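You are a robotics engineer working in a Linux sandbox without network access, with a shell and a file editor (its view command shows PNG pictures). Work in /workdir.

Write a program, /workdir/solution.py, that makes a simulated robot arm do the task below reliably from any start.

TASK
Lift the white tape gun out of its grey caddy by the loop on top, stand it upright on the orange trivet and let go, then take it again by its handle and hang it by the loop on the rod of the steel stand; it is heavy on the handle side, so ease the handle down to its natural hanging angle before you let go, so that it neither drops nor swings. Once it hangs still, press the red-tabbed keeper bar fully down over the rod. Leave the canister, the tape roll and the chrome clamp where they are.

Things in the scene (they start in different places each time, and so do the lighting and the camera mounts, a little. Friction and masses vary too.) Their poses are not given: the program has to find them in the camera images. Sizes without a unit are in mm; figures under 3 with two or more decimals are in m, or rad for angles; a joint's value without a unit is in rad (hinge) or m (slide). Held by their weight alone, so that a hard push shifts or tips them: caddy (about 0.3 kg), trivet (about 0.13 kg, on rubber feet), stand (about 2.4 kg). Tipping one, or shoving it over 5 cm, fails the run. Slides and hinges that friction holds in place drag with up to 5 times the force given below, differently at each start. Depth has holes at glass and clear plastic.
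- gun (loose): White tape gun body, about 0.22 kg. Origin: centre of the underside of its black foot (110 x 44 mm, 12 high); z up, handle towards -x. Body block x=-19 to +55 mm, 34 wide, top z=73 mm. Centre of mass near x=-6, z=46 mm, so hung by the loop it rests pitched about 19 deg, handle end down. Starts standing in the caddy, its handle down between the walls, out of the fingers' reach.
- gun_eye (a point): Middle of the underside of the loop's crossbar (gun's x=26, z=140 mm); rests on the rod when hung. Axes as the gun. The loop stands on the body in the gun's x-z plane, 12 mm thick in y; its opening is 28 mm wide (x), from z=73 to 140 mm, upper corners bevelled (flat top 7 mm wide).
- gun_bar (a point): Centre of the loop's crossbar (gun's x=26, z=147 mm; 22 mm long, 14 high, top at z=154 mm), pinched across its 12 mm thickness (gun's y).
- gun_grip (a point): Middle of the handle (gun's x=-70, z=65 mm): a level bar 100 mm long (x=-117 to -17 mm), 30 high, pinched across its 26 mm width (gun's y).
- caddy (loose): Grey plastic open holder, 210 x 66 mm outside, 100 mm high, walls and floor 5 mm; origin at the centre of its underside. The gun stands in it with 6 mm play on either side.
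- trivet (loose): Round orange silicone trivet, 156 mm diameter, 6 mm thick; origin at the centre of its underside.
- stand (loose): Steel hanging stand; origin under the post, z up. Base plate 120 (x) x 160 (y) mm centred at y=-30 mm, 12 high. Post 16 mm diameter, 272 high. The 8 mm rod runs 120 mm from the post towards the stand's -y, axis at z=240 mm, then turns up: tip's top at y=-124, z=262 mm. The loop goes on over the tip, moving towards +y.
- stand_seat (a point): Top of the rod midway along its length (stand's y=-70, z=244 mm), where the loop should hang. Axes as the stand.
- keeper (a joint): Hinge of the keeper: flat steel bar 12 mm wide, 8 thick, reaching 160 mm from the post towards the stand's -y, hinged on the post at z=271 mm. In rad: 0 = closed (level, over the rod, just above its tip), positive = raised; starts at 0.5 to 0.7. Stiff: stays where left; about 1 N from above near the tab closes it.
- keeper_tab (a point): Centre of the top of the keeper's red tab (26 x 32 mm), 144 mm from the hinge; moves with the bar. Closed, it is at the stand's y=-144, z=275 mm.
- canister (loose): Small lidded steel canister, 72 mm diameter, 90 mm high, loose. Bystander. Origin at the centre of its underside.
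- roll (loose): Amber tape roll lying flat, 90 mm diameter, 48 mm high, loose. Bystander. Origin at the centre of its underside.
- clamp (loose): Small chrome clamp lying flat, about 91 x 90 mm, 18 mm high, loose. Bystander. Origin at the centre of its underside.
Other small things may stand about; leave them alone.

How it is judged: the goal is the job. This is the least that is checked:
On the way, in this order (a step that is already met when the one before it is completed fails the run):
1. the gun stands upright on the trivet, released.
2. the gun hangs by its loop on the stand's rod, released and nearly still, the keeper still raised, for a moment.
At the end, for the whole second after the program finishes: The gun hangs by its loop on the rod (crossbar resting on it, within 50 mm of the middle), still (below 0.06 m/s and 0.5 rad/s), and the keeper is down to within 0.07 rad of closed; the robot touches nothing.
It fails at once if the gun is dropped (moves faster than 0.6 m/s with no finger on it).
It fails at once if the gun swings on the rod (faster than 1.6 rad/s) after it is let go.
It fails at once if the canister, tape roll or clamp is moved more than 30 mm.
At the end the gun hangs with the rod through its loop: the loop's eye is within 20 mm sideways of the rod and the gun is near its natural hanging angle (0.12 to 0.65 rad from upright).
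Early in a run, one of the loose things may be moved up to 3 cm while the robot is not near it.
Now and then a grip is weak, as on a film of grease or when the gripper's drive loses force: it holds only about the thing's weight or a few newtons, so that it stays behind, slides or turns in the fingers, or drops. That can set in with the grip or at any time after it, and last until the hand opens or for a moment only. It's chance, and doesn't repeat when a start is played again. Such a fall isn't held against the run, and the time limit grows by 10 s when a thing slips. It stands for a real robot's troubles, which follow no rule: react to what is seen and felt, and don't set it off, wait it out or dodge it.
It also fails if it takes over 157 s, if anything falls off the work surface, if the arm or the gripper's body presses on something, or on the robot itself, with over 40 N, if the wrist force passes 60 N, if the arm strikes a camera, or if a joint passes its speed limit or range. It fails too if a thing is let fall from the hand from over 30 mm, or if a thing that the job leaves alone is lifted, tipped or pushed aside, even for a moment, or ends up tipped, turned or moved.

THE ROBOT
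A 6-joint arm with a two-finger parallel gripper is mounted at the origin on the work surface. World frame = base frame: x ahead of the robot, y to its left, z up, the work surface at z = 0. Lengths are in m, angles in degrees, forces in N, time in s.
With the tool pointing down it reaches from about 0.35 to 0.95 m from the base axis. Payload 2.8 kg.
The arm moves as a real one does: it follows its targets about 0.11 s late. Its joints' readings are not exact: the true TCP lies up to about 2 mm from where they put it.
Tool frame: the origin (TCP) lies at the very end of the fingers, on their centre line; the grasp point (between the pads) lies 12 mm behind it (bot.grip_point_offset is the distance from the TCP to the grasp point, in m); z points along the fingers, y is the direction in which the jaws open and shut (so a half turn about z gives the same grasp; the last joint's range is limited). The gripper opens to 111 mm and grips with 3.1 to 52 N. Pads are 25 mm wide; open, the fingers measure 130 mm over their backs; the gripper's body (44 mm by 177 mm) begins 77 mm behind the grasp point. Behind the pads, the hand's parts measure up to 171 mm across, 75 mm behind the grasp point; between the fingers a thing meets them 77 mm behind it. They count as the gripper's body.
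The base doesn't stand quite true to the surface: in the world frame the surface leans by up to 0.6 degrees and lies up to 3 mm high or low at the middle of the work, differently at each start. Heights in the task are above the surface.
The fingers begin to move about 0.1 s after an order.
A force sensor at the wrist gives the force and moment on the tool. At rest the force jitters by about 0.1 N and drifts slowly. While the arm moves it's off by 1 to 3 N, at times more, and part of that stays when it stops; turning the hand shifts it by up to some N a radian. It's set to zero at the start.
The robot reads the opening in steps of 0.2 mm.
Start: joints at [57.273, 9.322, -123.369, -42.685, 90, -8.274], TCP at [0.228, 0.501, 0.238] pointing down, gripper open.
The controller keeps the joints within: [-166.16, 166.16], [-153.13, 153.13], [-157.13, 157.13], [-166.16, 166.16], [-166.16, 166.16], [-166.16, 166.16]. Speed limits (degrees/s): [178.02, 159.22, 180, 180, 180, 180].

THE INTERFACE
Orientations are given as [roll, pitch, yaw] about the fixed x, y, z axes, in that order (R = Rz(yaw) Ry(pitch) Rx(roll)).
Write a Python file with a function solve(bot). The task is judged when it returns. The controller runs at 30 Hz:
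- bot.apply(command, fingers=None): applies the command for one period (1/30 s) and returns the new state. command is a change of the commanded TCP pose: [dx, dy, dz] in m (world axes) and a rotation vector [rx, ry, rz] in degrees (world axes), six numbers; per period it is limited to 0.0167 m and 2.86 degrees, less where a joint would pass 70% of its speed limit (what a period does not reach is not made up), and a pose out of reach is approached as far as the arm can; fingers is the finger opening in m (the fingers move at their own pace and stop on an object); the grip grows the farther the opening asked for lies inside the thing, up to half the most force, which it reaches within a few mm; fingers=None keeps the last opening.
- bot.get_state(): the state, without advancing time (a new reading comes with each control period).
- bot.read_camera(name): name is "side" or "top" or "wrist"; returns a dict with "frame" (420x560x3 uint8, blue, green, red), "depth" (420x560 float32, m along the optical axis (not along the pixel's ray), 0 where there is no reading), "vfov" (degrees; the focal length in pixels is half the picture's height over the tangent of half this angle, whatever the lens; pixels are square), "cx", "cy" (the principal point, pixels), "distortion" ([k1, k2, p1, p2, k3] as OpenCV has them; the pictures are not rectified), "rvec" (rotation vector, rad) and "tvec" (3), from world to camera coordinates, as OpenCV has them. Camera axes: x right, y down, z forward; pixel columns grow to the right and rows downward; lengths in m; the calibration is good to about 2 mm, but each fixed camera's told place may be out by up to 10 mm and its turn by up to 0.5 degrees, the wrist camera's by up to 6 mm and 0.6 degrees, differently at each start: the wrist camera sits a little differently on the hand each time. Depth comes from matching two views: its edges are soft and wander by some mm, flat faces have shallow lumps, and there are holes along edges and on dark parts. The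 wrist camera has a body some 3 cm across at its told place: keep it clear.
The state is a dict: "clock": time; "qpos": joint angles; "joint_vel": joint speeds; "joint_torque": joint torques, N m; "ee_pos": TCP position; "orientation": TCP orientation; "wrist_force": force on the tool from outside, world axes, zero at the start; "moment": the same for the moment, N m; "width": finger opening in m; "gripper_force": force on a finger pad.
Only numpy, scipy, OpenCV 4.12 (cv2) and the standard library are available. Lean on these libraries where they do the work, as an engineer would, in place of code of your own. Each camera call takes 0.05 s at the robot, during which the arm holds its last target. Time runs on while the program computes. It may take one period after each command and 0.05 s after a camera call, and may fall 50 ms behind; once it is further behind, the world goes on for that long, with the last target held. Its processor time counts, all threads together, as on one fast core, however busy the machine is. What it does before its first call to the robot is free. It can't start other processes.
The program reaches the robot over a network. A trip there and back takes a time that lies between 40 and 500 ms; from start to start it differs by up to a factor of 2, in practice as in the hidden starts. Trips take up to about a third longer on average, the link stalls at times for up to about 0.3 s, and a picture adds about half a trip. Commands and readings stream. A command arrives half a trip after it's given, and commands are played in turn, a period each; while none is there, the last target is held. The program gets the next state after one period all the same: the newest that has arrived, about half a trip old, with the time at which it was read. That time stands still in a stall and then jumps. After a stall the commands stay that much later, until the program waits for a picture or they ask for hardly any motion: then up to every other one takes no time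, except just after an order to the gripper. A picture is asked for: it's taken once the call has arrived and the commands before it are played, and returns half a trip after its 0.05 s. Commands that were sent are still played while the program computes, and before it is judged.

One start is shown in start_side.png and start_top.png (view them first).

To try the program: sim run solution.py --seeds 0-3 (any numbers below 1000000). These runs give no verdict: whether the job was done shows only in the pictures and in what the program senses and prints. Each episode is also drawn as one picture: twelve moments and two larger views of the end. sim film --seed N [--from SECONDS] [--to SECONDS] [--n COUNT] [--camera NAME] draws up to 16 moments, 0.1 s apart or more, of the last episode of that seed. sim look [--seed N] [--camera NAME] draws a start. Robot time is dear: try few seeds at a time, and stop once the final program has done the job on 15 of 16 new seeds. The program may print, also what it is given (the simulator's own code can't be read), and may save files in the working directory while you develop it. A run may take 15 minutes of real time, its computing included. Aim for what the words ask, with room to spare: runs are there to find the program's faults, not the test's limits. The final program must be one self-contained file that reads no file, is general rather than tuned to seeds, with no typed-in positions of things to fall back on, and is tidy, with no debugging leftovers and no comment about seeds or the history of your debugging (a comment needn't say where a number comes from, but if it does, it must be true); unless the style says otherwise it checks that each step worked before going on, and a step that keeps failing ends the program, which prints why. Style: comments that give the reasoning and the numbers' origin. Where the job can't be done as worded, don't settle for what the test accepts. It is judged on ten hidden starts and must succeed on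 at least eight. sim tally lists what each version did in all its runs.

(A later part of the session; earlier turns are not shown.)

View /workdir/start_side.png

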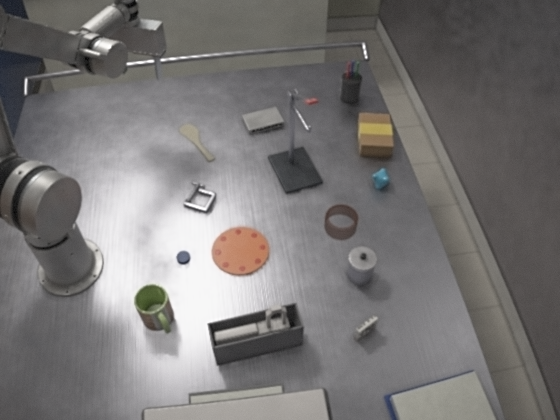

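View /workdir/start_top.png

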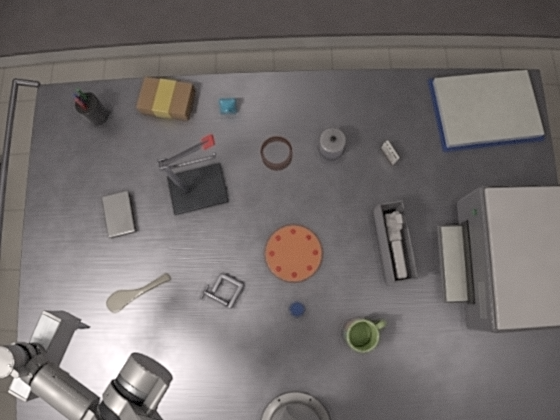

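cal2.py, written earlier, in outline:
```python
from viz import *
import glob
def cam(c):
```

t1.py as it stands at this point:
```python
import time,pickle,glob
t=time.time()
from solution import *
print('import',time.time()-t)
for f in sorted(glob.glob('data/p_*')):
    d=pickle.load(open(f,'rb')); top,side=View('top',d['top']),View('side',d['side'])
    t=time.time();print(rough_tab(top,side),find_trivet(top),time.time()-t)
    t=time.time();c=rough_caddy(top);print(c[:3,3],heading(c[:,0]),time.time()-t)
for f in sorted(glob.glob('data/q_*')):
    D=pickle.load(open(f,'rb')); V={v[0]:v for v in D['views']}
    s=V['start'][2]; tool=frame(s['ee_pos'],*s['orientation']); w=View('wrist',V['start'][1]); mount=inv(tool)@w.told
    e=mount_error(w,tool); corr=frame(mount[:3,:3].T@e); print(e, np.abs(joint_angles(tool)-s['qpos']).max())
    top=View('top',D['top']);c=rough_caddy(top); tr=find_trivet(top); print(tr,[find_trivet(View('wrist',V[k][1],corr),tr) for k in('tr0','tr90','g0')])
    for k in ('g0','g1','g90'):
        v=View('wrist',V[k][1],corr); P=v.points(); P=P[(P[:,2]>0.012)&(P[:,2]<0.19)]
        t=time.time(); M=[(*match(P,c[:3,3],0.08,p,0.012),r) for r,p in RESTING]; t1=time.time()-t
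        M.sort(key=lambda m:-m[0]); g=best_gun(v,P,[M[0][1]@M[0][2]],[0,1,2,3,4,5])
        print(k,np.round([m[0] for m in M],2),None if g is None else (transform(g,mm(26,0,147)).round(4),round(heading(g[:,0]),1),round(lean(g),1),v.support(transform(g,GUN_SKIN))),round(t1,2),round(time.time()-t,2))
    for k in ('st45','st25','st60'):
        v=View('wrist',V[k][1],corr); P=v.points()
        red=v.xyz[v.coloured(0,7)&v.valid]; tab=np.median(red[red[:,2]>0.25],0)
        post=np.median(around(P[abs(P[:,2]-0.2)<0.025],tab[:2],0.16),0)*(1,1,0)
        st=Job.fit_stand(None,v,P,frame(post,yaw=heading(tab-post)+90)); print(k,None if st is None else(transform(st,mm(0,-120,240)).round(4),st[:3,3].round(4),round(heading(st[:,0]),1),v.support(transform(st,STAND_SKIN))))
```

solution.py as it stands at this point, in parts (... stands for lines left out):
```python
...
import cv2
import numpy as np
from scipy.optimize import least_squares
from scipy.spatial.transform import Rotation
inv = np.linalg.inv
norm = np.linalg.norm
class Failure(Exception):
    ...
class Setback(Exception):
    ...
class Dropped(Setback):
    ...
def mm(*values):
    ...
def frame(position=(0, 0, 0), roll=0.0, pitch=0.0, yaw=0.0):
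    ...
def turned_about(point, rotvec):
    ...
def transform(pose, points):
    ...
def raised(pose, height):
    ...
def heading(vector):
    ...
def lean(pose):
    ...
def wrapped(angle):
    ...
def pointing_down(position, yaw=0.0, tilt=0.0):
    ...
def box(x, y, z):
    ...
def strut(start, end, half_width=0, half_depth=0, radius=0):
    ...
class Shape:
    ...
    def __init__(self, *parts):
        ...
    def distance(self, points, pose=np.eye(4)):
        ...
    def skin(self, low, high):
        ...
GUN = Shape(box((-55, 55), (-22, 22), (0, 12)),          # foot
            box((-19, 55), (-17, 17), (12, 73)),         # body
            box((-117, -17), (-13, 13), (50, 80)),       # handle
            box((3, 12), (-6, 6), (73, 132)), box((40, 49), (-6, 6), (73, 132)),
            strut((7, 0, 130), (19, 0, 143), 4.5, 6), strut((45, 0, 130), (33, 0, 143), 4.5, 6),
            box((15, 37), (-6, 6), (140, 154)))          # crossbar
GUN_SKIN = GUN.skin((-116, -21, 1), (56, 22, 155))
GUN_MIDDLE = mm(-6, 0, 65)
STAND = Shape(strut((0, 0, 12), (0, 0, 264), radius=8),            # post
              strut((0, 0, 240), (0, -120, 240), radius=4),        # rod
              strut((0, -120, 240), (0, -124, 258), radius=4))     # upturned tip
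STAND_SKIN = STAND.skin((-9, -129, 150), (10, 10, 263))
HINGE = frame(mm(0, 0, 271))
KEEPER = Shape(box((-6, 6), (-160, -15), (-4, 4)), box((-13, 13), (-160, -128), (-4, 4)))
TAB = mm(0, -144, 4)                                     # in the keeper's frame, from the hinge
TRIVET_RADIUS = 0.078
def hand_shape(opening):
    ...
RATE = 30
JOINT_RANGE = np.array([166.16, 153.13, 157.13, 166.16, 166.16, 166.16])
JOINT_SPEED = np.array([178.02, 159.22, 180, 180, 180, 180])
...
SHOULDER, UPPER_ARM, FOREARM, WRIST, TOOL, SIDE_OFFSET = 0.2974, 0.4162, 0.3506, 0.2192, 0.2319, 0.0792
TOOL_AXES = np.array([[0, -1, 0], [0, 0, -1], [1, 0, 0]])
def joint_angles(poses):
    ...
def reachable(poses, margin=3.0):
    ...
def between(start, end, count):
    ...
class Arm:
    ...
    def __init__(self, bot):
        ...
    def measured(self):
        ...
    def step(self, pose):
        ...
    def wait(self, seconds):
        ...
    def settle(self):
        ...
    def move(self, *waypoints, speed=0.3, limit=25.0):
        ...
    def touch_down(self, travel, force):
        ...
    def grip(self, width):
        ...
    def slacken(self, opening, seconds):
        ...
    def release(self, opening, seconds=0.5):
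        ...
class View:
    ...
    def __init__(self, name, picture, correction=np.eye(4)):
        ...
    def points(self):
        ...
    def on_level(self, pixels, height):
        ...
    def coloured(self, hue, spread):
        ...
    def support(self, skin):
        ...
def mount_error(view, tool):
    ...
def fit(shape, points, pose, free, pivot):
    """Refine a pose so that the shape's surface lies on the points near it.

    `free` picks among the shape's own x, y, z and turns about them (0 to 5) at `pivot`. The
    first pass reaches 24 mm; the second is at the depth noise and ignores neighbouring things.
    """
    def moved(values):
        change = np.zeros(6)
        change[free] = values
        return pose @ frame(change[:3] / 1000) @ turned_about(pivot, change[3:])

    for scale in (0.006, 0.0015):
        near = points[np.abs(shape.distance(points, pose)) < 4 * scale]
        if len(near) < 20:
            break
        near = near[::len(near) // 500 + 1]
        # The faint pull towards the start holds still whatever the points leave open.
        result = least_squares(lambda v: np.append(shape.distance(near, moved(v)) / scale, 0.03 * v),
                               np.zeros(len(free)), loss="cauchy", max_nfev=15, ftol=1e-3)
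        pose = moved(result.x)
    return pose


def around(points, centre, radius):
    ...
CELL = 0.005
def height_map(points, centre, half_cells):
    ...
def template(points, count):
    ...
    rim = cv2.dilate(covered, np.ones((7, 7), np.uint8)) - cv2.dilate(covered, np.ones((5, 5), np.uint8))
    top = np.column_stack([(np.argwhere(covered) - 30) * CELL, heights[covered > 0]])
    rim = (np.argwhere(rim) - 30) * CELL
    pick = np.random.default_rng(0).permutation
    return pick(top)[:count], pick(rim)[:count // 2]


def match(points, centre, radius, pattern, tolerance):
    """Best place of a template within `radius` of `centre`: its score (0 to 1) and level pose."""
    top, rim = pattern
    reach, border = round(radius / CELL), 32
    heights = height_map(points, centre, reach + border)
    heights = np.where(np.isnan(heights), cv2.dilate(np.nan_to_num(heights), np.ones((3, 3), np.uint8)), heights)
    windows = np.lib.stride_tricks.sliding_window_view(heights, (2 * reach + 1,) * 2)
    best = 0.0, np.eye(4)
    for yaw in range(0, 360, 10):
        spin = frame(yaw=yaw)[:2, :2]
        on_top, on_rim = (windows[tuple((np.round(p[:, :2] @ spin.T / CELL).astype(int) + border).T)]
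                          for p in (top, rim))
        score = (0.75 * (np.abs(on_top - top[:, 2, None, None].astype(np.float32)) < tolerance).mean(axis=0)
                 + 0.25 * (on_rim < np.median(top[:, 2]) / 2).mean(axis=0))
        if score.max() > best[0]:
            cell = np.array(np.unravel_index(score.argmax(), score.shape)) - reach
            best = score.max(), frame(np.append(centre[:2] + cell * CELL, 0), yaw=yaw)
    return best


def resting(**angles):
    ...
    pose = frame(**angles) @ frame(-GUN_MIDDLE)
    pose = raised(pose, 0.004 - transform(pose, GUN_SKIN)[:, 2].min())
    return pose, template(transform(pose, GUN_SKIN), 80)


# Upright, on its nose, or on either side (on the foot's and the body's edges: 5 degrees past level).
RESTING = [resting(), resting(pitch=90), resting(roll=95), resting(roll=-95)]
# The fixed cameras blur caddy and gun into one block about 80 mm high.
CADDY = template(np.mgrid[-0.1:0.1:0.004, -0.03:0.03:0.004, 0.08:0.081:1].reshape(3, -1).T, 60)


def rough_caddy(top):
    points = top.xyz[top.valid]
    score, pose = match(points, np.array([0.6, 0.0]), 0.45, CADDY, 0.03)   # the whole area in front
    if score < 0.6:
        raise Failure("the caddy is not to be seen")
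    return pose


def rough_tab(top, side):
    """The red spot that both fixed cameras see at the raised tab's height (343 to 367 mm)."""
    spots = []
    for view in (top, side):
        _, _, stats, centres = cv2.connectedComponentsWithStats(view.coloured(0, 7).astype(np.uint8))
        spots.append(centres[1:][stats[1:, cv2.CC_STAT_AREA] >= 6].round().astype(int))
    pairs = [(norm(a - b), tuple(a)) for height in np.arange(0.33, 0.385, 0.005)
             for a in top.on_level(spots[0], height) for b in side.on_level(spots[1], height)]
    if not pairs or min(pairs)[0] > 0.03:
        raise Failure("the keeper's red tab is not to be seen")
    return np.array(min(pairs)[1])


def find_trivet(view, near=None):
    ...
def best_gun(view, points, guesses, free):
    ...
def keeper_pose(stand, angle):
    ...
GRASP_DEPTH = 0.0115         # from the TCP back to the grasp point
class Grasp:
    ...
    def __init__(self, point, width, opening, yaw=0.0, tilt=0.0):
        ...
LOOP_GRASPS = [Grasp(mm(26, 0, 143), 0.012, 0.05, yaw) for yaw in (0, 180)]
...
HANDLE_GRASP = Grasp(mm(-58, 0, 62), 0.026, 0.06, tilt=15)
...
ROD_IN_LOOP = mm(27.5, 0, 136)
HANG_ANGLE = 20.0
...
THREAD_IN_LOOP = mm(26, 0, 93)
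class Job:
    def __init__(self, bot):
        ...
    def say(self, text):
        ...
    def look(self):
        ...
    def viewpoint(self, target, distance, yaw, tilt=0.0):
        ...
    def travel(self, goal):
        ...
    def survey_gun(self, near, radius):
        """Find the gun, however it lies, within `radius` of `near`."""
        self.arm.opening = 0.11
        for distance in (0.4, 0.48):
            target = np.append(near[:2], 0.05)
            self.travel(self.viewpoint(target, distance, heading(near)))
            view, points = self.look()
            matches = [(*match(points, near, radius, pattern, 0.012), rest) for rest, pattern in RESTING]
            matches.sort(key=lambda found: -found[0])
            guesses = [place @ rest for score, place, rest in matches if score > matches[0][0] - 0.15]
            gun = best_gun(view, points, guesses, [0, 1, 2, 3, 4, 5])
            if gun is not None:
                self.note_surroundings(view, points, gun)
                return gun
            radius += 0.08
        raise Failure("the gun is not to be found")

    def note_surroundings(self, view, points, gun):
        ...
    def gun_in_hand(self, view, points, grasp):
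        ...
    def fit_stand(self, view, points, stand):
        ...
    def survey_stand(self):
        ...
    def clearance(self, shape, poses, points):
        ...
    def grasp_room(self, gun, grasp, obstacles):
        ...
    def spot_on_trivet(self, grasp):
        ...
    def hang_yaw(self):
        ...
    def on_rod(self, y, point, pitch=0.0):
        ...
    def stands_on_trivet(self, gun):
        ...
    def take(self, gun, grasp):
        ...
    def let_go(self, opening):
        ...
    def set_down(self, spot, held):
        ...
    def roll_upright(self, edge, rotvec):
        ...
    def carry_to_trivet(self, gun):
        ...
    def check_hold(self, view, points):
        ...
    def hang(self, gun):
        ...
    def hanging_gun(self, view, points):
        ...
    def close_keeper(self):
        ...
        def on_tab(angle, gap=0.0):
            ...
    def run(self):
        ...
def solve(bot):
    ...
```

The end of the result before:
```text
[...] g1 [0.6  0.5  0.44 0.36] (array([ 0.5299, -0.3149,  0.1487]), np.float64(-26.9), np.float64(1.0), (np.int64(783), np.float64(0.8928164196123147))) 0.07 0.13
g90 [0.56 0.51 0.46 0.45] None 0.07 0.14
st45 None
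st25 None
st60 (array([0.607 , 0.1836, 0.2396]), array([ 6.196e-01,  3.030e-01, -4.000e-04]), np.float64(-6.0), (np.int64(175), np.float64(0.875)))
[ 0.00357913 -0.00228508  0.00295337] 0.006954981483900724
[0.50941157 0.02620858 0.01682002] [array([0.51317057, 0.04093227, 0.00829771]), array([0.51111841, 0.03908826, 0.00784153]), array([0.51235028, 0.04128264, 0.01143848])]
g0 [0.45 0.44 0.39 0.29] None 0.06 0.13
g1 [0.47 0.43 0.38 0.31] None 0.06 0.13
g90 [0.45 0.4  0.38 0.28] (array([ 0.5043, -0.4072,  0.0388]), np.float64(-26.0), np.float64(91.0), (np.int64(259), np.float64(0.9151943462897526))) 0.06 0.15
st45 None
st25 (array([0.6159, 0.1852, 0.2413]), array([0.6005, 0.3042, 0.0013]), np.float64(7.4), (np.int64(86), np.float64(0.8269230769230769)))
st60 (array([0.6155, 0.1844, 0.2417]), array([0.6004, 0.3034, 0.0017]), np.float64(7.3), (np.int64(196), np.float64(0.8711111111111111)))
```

```bash
cd /workdir; cat > t2.py <<'E'
import time,pickle,glob
from solution import *
def col(h,hi=0.2,k=4):
    v=cv2.applyColorMap(np.clip(np.nan_to_num(h)/hi*255,0,255).astype('u1'),cv2.COLORMAP_TURBO); v[np.isnan(h)]=255
    return cv2.resize(v[::-1,::-1],None,fx=k,fy=k,interpolation=cv2.INTER_NEAREST)
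rows=[]
for f in sorted(glob.glob('data/q_*')):
    D=pickle.load(open(f,'rb')); V={v[0]:v for v in D['views']}
    top=View('top',D['top']); c=np.array([0.5,-0.3])
    r=[col(height_map(top.xyz[top.valid],c,50))]
    for k in('g0','g1','g90'):
        v=View('wrist',V[k][1]); P=v.points(); r.append(col(height_map(P[(P[:,2]<0.19)],c,50)))
    rows.append(np.hstack(r))
cv2.imwrite('m.png',np.vstack(rows))
E
python3 t2.py
```

View /workdir/m.png

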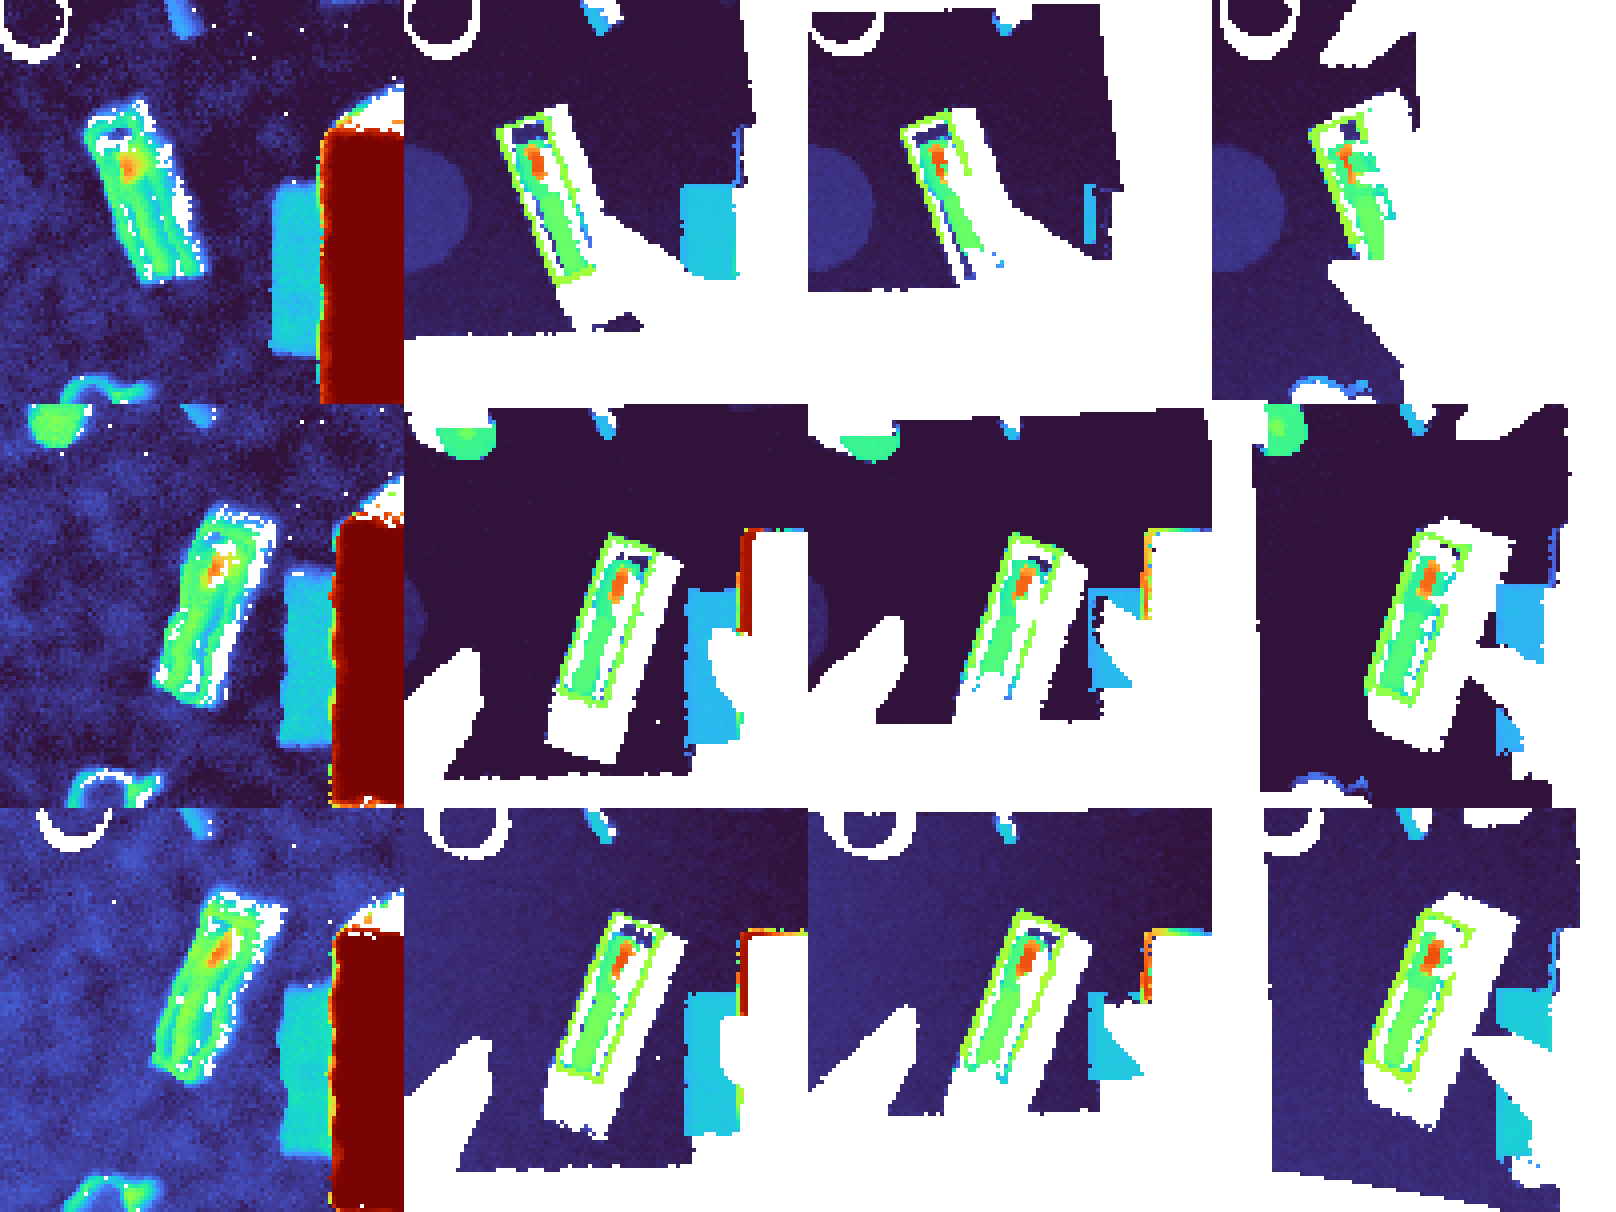

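```bash
cd /workdir; python3 - <<'E'
s=open('solution.py').read()
a=s.index("# The fixed cameras blur"); b=s.index("def rough_tab")
s=s[:a]+'''def rough_caddy(top):
    """Centre of the caddy. The top camera blurs it into a block 85 mm high with a 140 mm peak."""
    points = top.xyz[top.valid]
    table = points[(np.abs(points[:, 2]) < 0.03) & (norm(points[:, :2], axis=1) < 0.8)][::20]
    slope = np.linalg.lstsq(np.column_stack([table[:, :2], np.ones(len(table))]), table[:, 2], rcond=None)[0]
    points[:, 2] -= points[:, :2] @ slope[:2] + slope[2]           # this camera's tilt is up to 15 mm
    block, rim = template(np.mgrid[-0.105:0.105:0.004, -0.035:0.035:0.004, 0.085:1].reshape(3, -1).T, 40)
    peak = np.tile(mm(57, 0, 140), (10, 1))                        # a fifth of the samples
    score, pose = match(points, np.array([0.6, 0.0]), 0.45, (np.vstack([block, peak]), rim), 0.022, 10)
    print("caddy", score)
    if score < 0.5:
        raise Failure("the caddy is not to be seen")
    return pose


'''+s[b:]
s=s.replace("def match(points, centre, radius, pattern, tolerance):","def match(points, centre, radius, pattern, tolerance, yaw_step):").replace("range(0, 360, 10)","range(0, 360, yaw_step)").replace("pattern, 0.012)","pattern, 0.01, 5)")
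s=s.replace("for scale in (0.006, 0.0015):","for scale in (0.004, 0.002, 0.001):").replace("max_nfev=15, ftol=1e-3","max_nfev=20, ftol=1e-4")
s=s.replace("first pass reaches 24 mm; the second","first pass reaches 16 mm; the last")
open('solution.py','w').write(s)
E
sed -i 's/p,0.012)/p,0.01,5)/' t1.py; sed -i 's/st=Job.fit_stand(None,v,P,frame(post,yaw=heading(tab-post)+90));/s0=frame(post,yaw=heading(tab-post)+90);st=fit(STAND,P[(P[:,2]<0.26)\&(P[:,2]>0.1)],s0,[0,1,2,5],mm(0,-70,240));/' t1.py; python3 t1.py
```

```text
import 1.441516637802124
[0.61543408 0.16138264 0.33      ] [ 0.4957474  -0.02294096  0.0083348 ] 0.020706892013549805
caddy 0.795
[ 0.49 -0.23  0.  ] 19.999999999999996 0.816680908203125
[0.62927303 0.18560748 0.355     ] [0.50941157 0.02620858 0.01682002] 0.018155336380004883
caddy 0.8225
[ 0.525 -0.31   0.   ] -19.999999999999993 0.3010368347167969
[0.00266267 0.00364495 0.0022287 ] 0.006955049942988012
caddy 0.795
[ 0.4957474  -0.02294096  0.0083348 ] [array([ 0.49513713, -0.05509721,  0.00516138]), array([ 0.49466049, -0.05636435,  0.00564893]), array([ 0.49596905, -0.05548557,  0.00616473])]
g0 [0.61 0.44 0.3  0.3 ] (array([ 0.5503, -0.2191,  0.1504]), np.float64(21.1), np.float64(1.3), (np.int64(939), np.float64(0.9690402476780186))) 0.12 0.21
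g1 [0.57 0.46 0.31 0.31] (array([ 0.5509, -0.218 ,  0.1505]), np.float64(20.6), np.float64(0.4), (np.int64(864), np.float64(0.9908256880733946))) 0.12 0.22
g90 [0.59 0.51 0.3  0.29] (array([ 0.551 , -0.2187,  0.1508]), np.float64(19.7), np.float64(1.0), (np.int64(814), np.float64(0.9748502994011976))) 0.12 0.21
st45 (array([0.6141, 0.1539, 0.242 ]), array([0.6346, 0.2721, 0.002 ]), np.float64(-9.8), (np.int64(128), np.float64(0.9624060150375939)))
st25 (array([0.6144, 0.1542, 0.2369]), array([ 0.632 ,  0.2729, -0.0031]), np.float64(-8.4), (np.int64(111), np.float64(0.7551020408163265)))
st60 (array([0.6135, 0.1538, 0.2368]), array([ 0.6348,  0.2719, -0.0032]), np.float64(-10.3), (np.int64(198), np.float64(0.9209302325581395)))
[ 0.00483295 -0.00113322  0.00017454] 0.006955076268582161
caddy 0.8575
[0.49136484 0.00726413 0.01072847] [array([0.48276307, 0.00618985, 0.00550045]), array([0.48293134, 0.00719572, 0.00548902]), array([0.48482481, 0.00304644, 0.00478346])]
g0 [0.56 0.45 0.37 0.36] (array([ 0.5295, -0.3168,  0.1489]), np.float64(-19.6), np.float64(0.6), (np.int64(923), np.float64(0.9664921465968587))) 0.12 0.2
g1 [0.55 0.48 0.38 0.36] (array([ 0.5299, -0.3157,  0.1488]), np.float64(-19.7), np.float64(0.2), (np.int64(950), np.float64(0.9803921568627451))) 0.12 0.24
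g90 [0.55 0.45 0.44 0.44] None 0.12 0.23
st45 (array([0.6183, 0.1766, 0.2401]), array([6.067e-01, 2.960e-01, 1.000e-04]), np.float64(5.5), (np.int64(99), np.float64(0.2804532577903683)))
st25 (array([0.6069, 0.1848, 0.24  ]), array([ 0.6184,  0.3043, -0.    ]), np.float64(-5.5), (np.int64(91), np.float64(0.7)))
st60 (array([0.6071, 0.1837, 0.2396]), array([ 6.197e-01,  3.030e-01, -4.000e-04]), np.float64(-6.0), (np.int64(178), np.float64(0.8811881188118812)))
[ 0.00357913 -0.00228508  0.00295337] 0.006954981483900724
caddy 0.8225
[0.50941157 0.02620858 0.01682002] [array([0.51317057, 0.04093227, 0.00829771]), array([0.51111841, 0.03908826, 0.00784153]), array([0.51235028, 0.04128264, 0.01143848])]
g0 [0.56 0.42 0.32 0.29] (array([ 0.565 , -0.3185,  0.1515]), np.float64(-21.1), np.float64(0.8), (np.int64(896), np.float64(0.9803063457330415))) 0.12 0.24
g1 [0.53 0.46 0.34 0.29] (array([ 0.5649, -0.3193,  0.1517]), np.float64(-22.1), np.float64(0.5), (np.int64(1011), np.float64(0.9873046875))) 0.12 0.23
g90 [0.56 0.43 0.32 0.27] None 0.12 0.29
st45 (array([0.6263, 0.1857, 0.2421]), array([0.5854, 0.2985, 0.0021]), np.float64(20.0), (np.int64(99), np.float64(0.24146341463414633)))
st25 (array([0.6157, 0.1854, 0.2414]), array([0.6005, 0.3044, 0.0014]), np.float64(7.3), (np.int64(80), np.float64(0.8163265306122449)))
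st60 (array([0.6155, 0.1845, 0.2417]), array([0.6003, 0.3036, 0.0017]), np.float64(7.3), (np.int64(202), np.float64(0.8706896551724138)))
```

```bash
cd /workdir; cat > t3.py <<'E'
import time,pickle,glob
from solution import *
from cal2 import plot
rows=[]
for f in sorted(glob.glob('data/q_*')):
    D=pickle.load(open(f,'rb')); V={v[0]:v for v in D['views']}
    x=pickle.load(open(f.replace('q_','cal_'),'rb')); corr=turned_about(np.zeros(3),np.degrees(x[:3])); corr[:3,3]=x[3:6]
    Ps=[];cols=[]
    for k,c in (('st45',(255,0,0)),('st25',(0,160,0)),('st60',(0,0,0))):
        p=dict(V[k][1]); p['depth']=p['depth']*(1+x[12]); v=View('wrist',p,corr); P=v.points(); Ps.append(P); cols.append(np.tile(c,(len(P),1)))
    red=v.xyz[v.coloured(0,7)&v.valid]; tab=np.median(red[red[:,2]>0.25],0)
    post=np.median(around(P[abs(P[:,2]-0.2)<0.025],tab[:2],0.16),0)*(1,1,0)
    st=fit(STAND,P[(P[:,2]<0.26)&(P[:,2]>0.1)],frame(post,yaw=heading(tab-post)+90),[0,1,2,5],mm(0,-70,240)); print(st[2,3], x[6]+st[:2,3]@x[7:9])
    G=transform(inv(st),np.vstack(Ps)); C=np.vstack(cols); m=abs(G[:,0])<0.025; r=(G[:,1]<-0.03)&(G[:,1]>-0.11); q=(G[:,2]>0.15)&(G[:,2]<0.22)
    rows.append(np.hstack([plot(G[m],(1,2),((-170,30),(200,380)),2.5,C[m]),plot(G[r],(0,2),((-15,15),(225,255)),15,C[r]),plot(G[q],(0,1),((-15,15),(-15,15)),15,C[q])]))
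cv2.imwrite('m.png',np.vstack(rows))
E
python3 t3.py
```

View /workdir/m.png

```text
Traceback (most recent call last):
  File "/workdir/t3.py", line 10, in <module>
    p=dict(V[k][1]); p['depth']=p['depth']*(1+x[12]); v=View('wrist',p,corr); P=v.points(); Ps.append(P); cols.append(np.tile(c,(len(P),1)))
                                                                                ~~~~~~~~^^
  File "/workdir/solution.py", line 332, in points
    filled = np.where(self.valid, self.depth, cv2.medianBlur(self.depth, 3))
                                              ~~~~~~~~~~~~~~^^^^^^^^^^^^^^^
cv2.error: OpenCV(4.12.0) /io/opencv/modules/imgproc/src/median_blur.simd.hpp:887: error: (-210:Unsupported format or combination of formats)  in function 'medianBlur'
```

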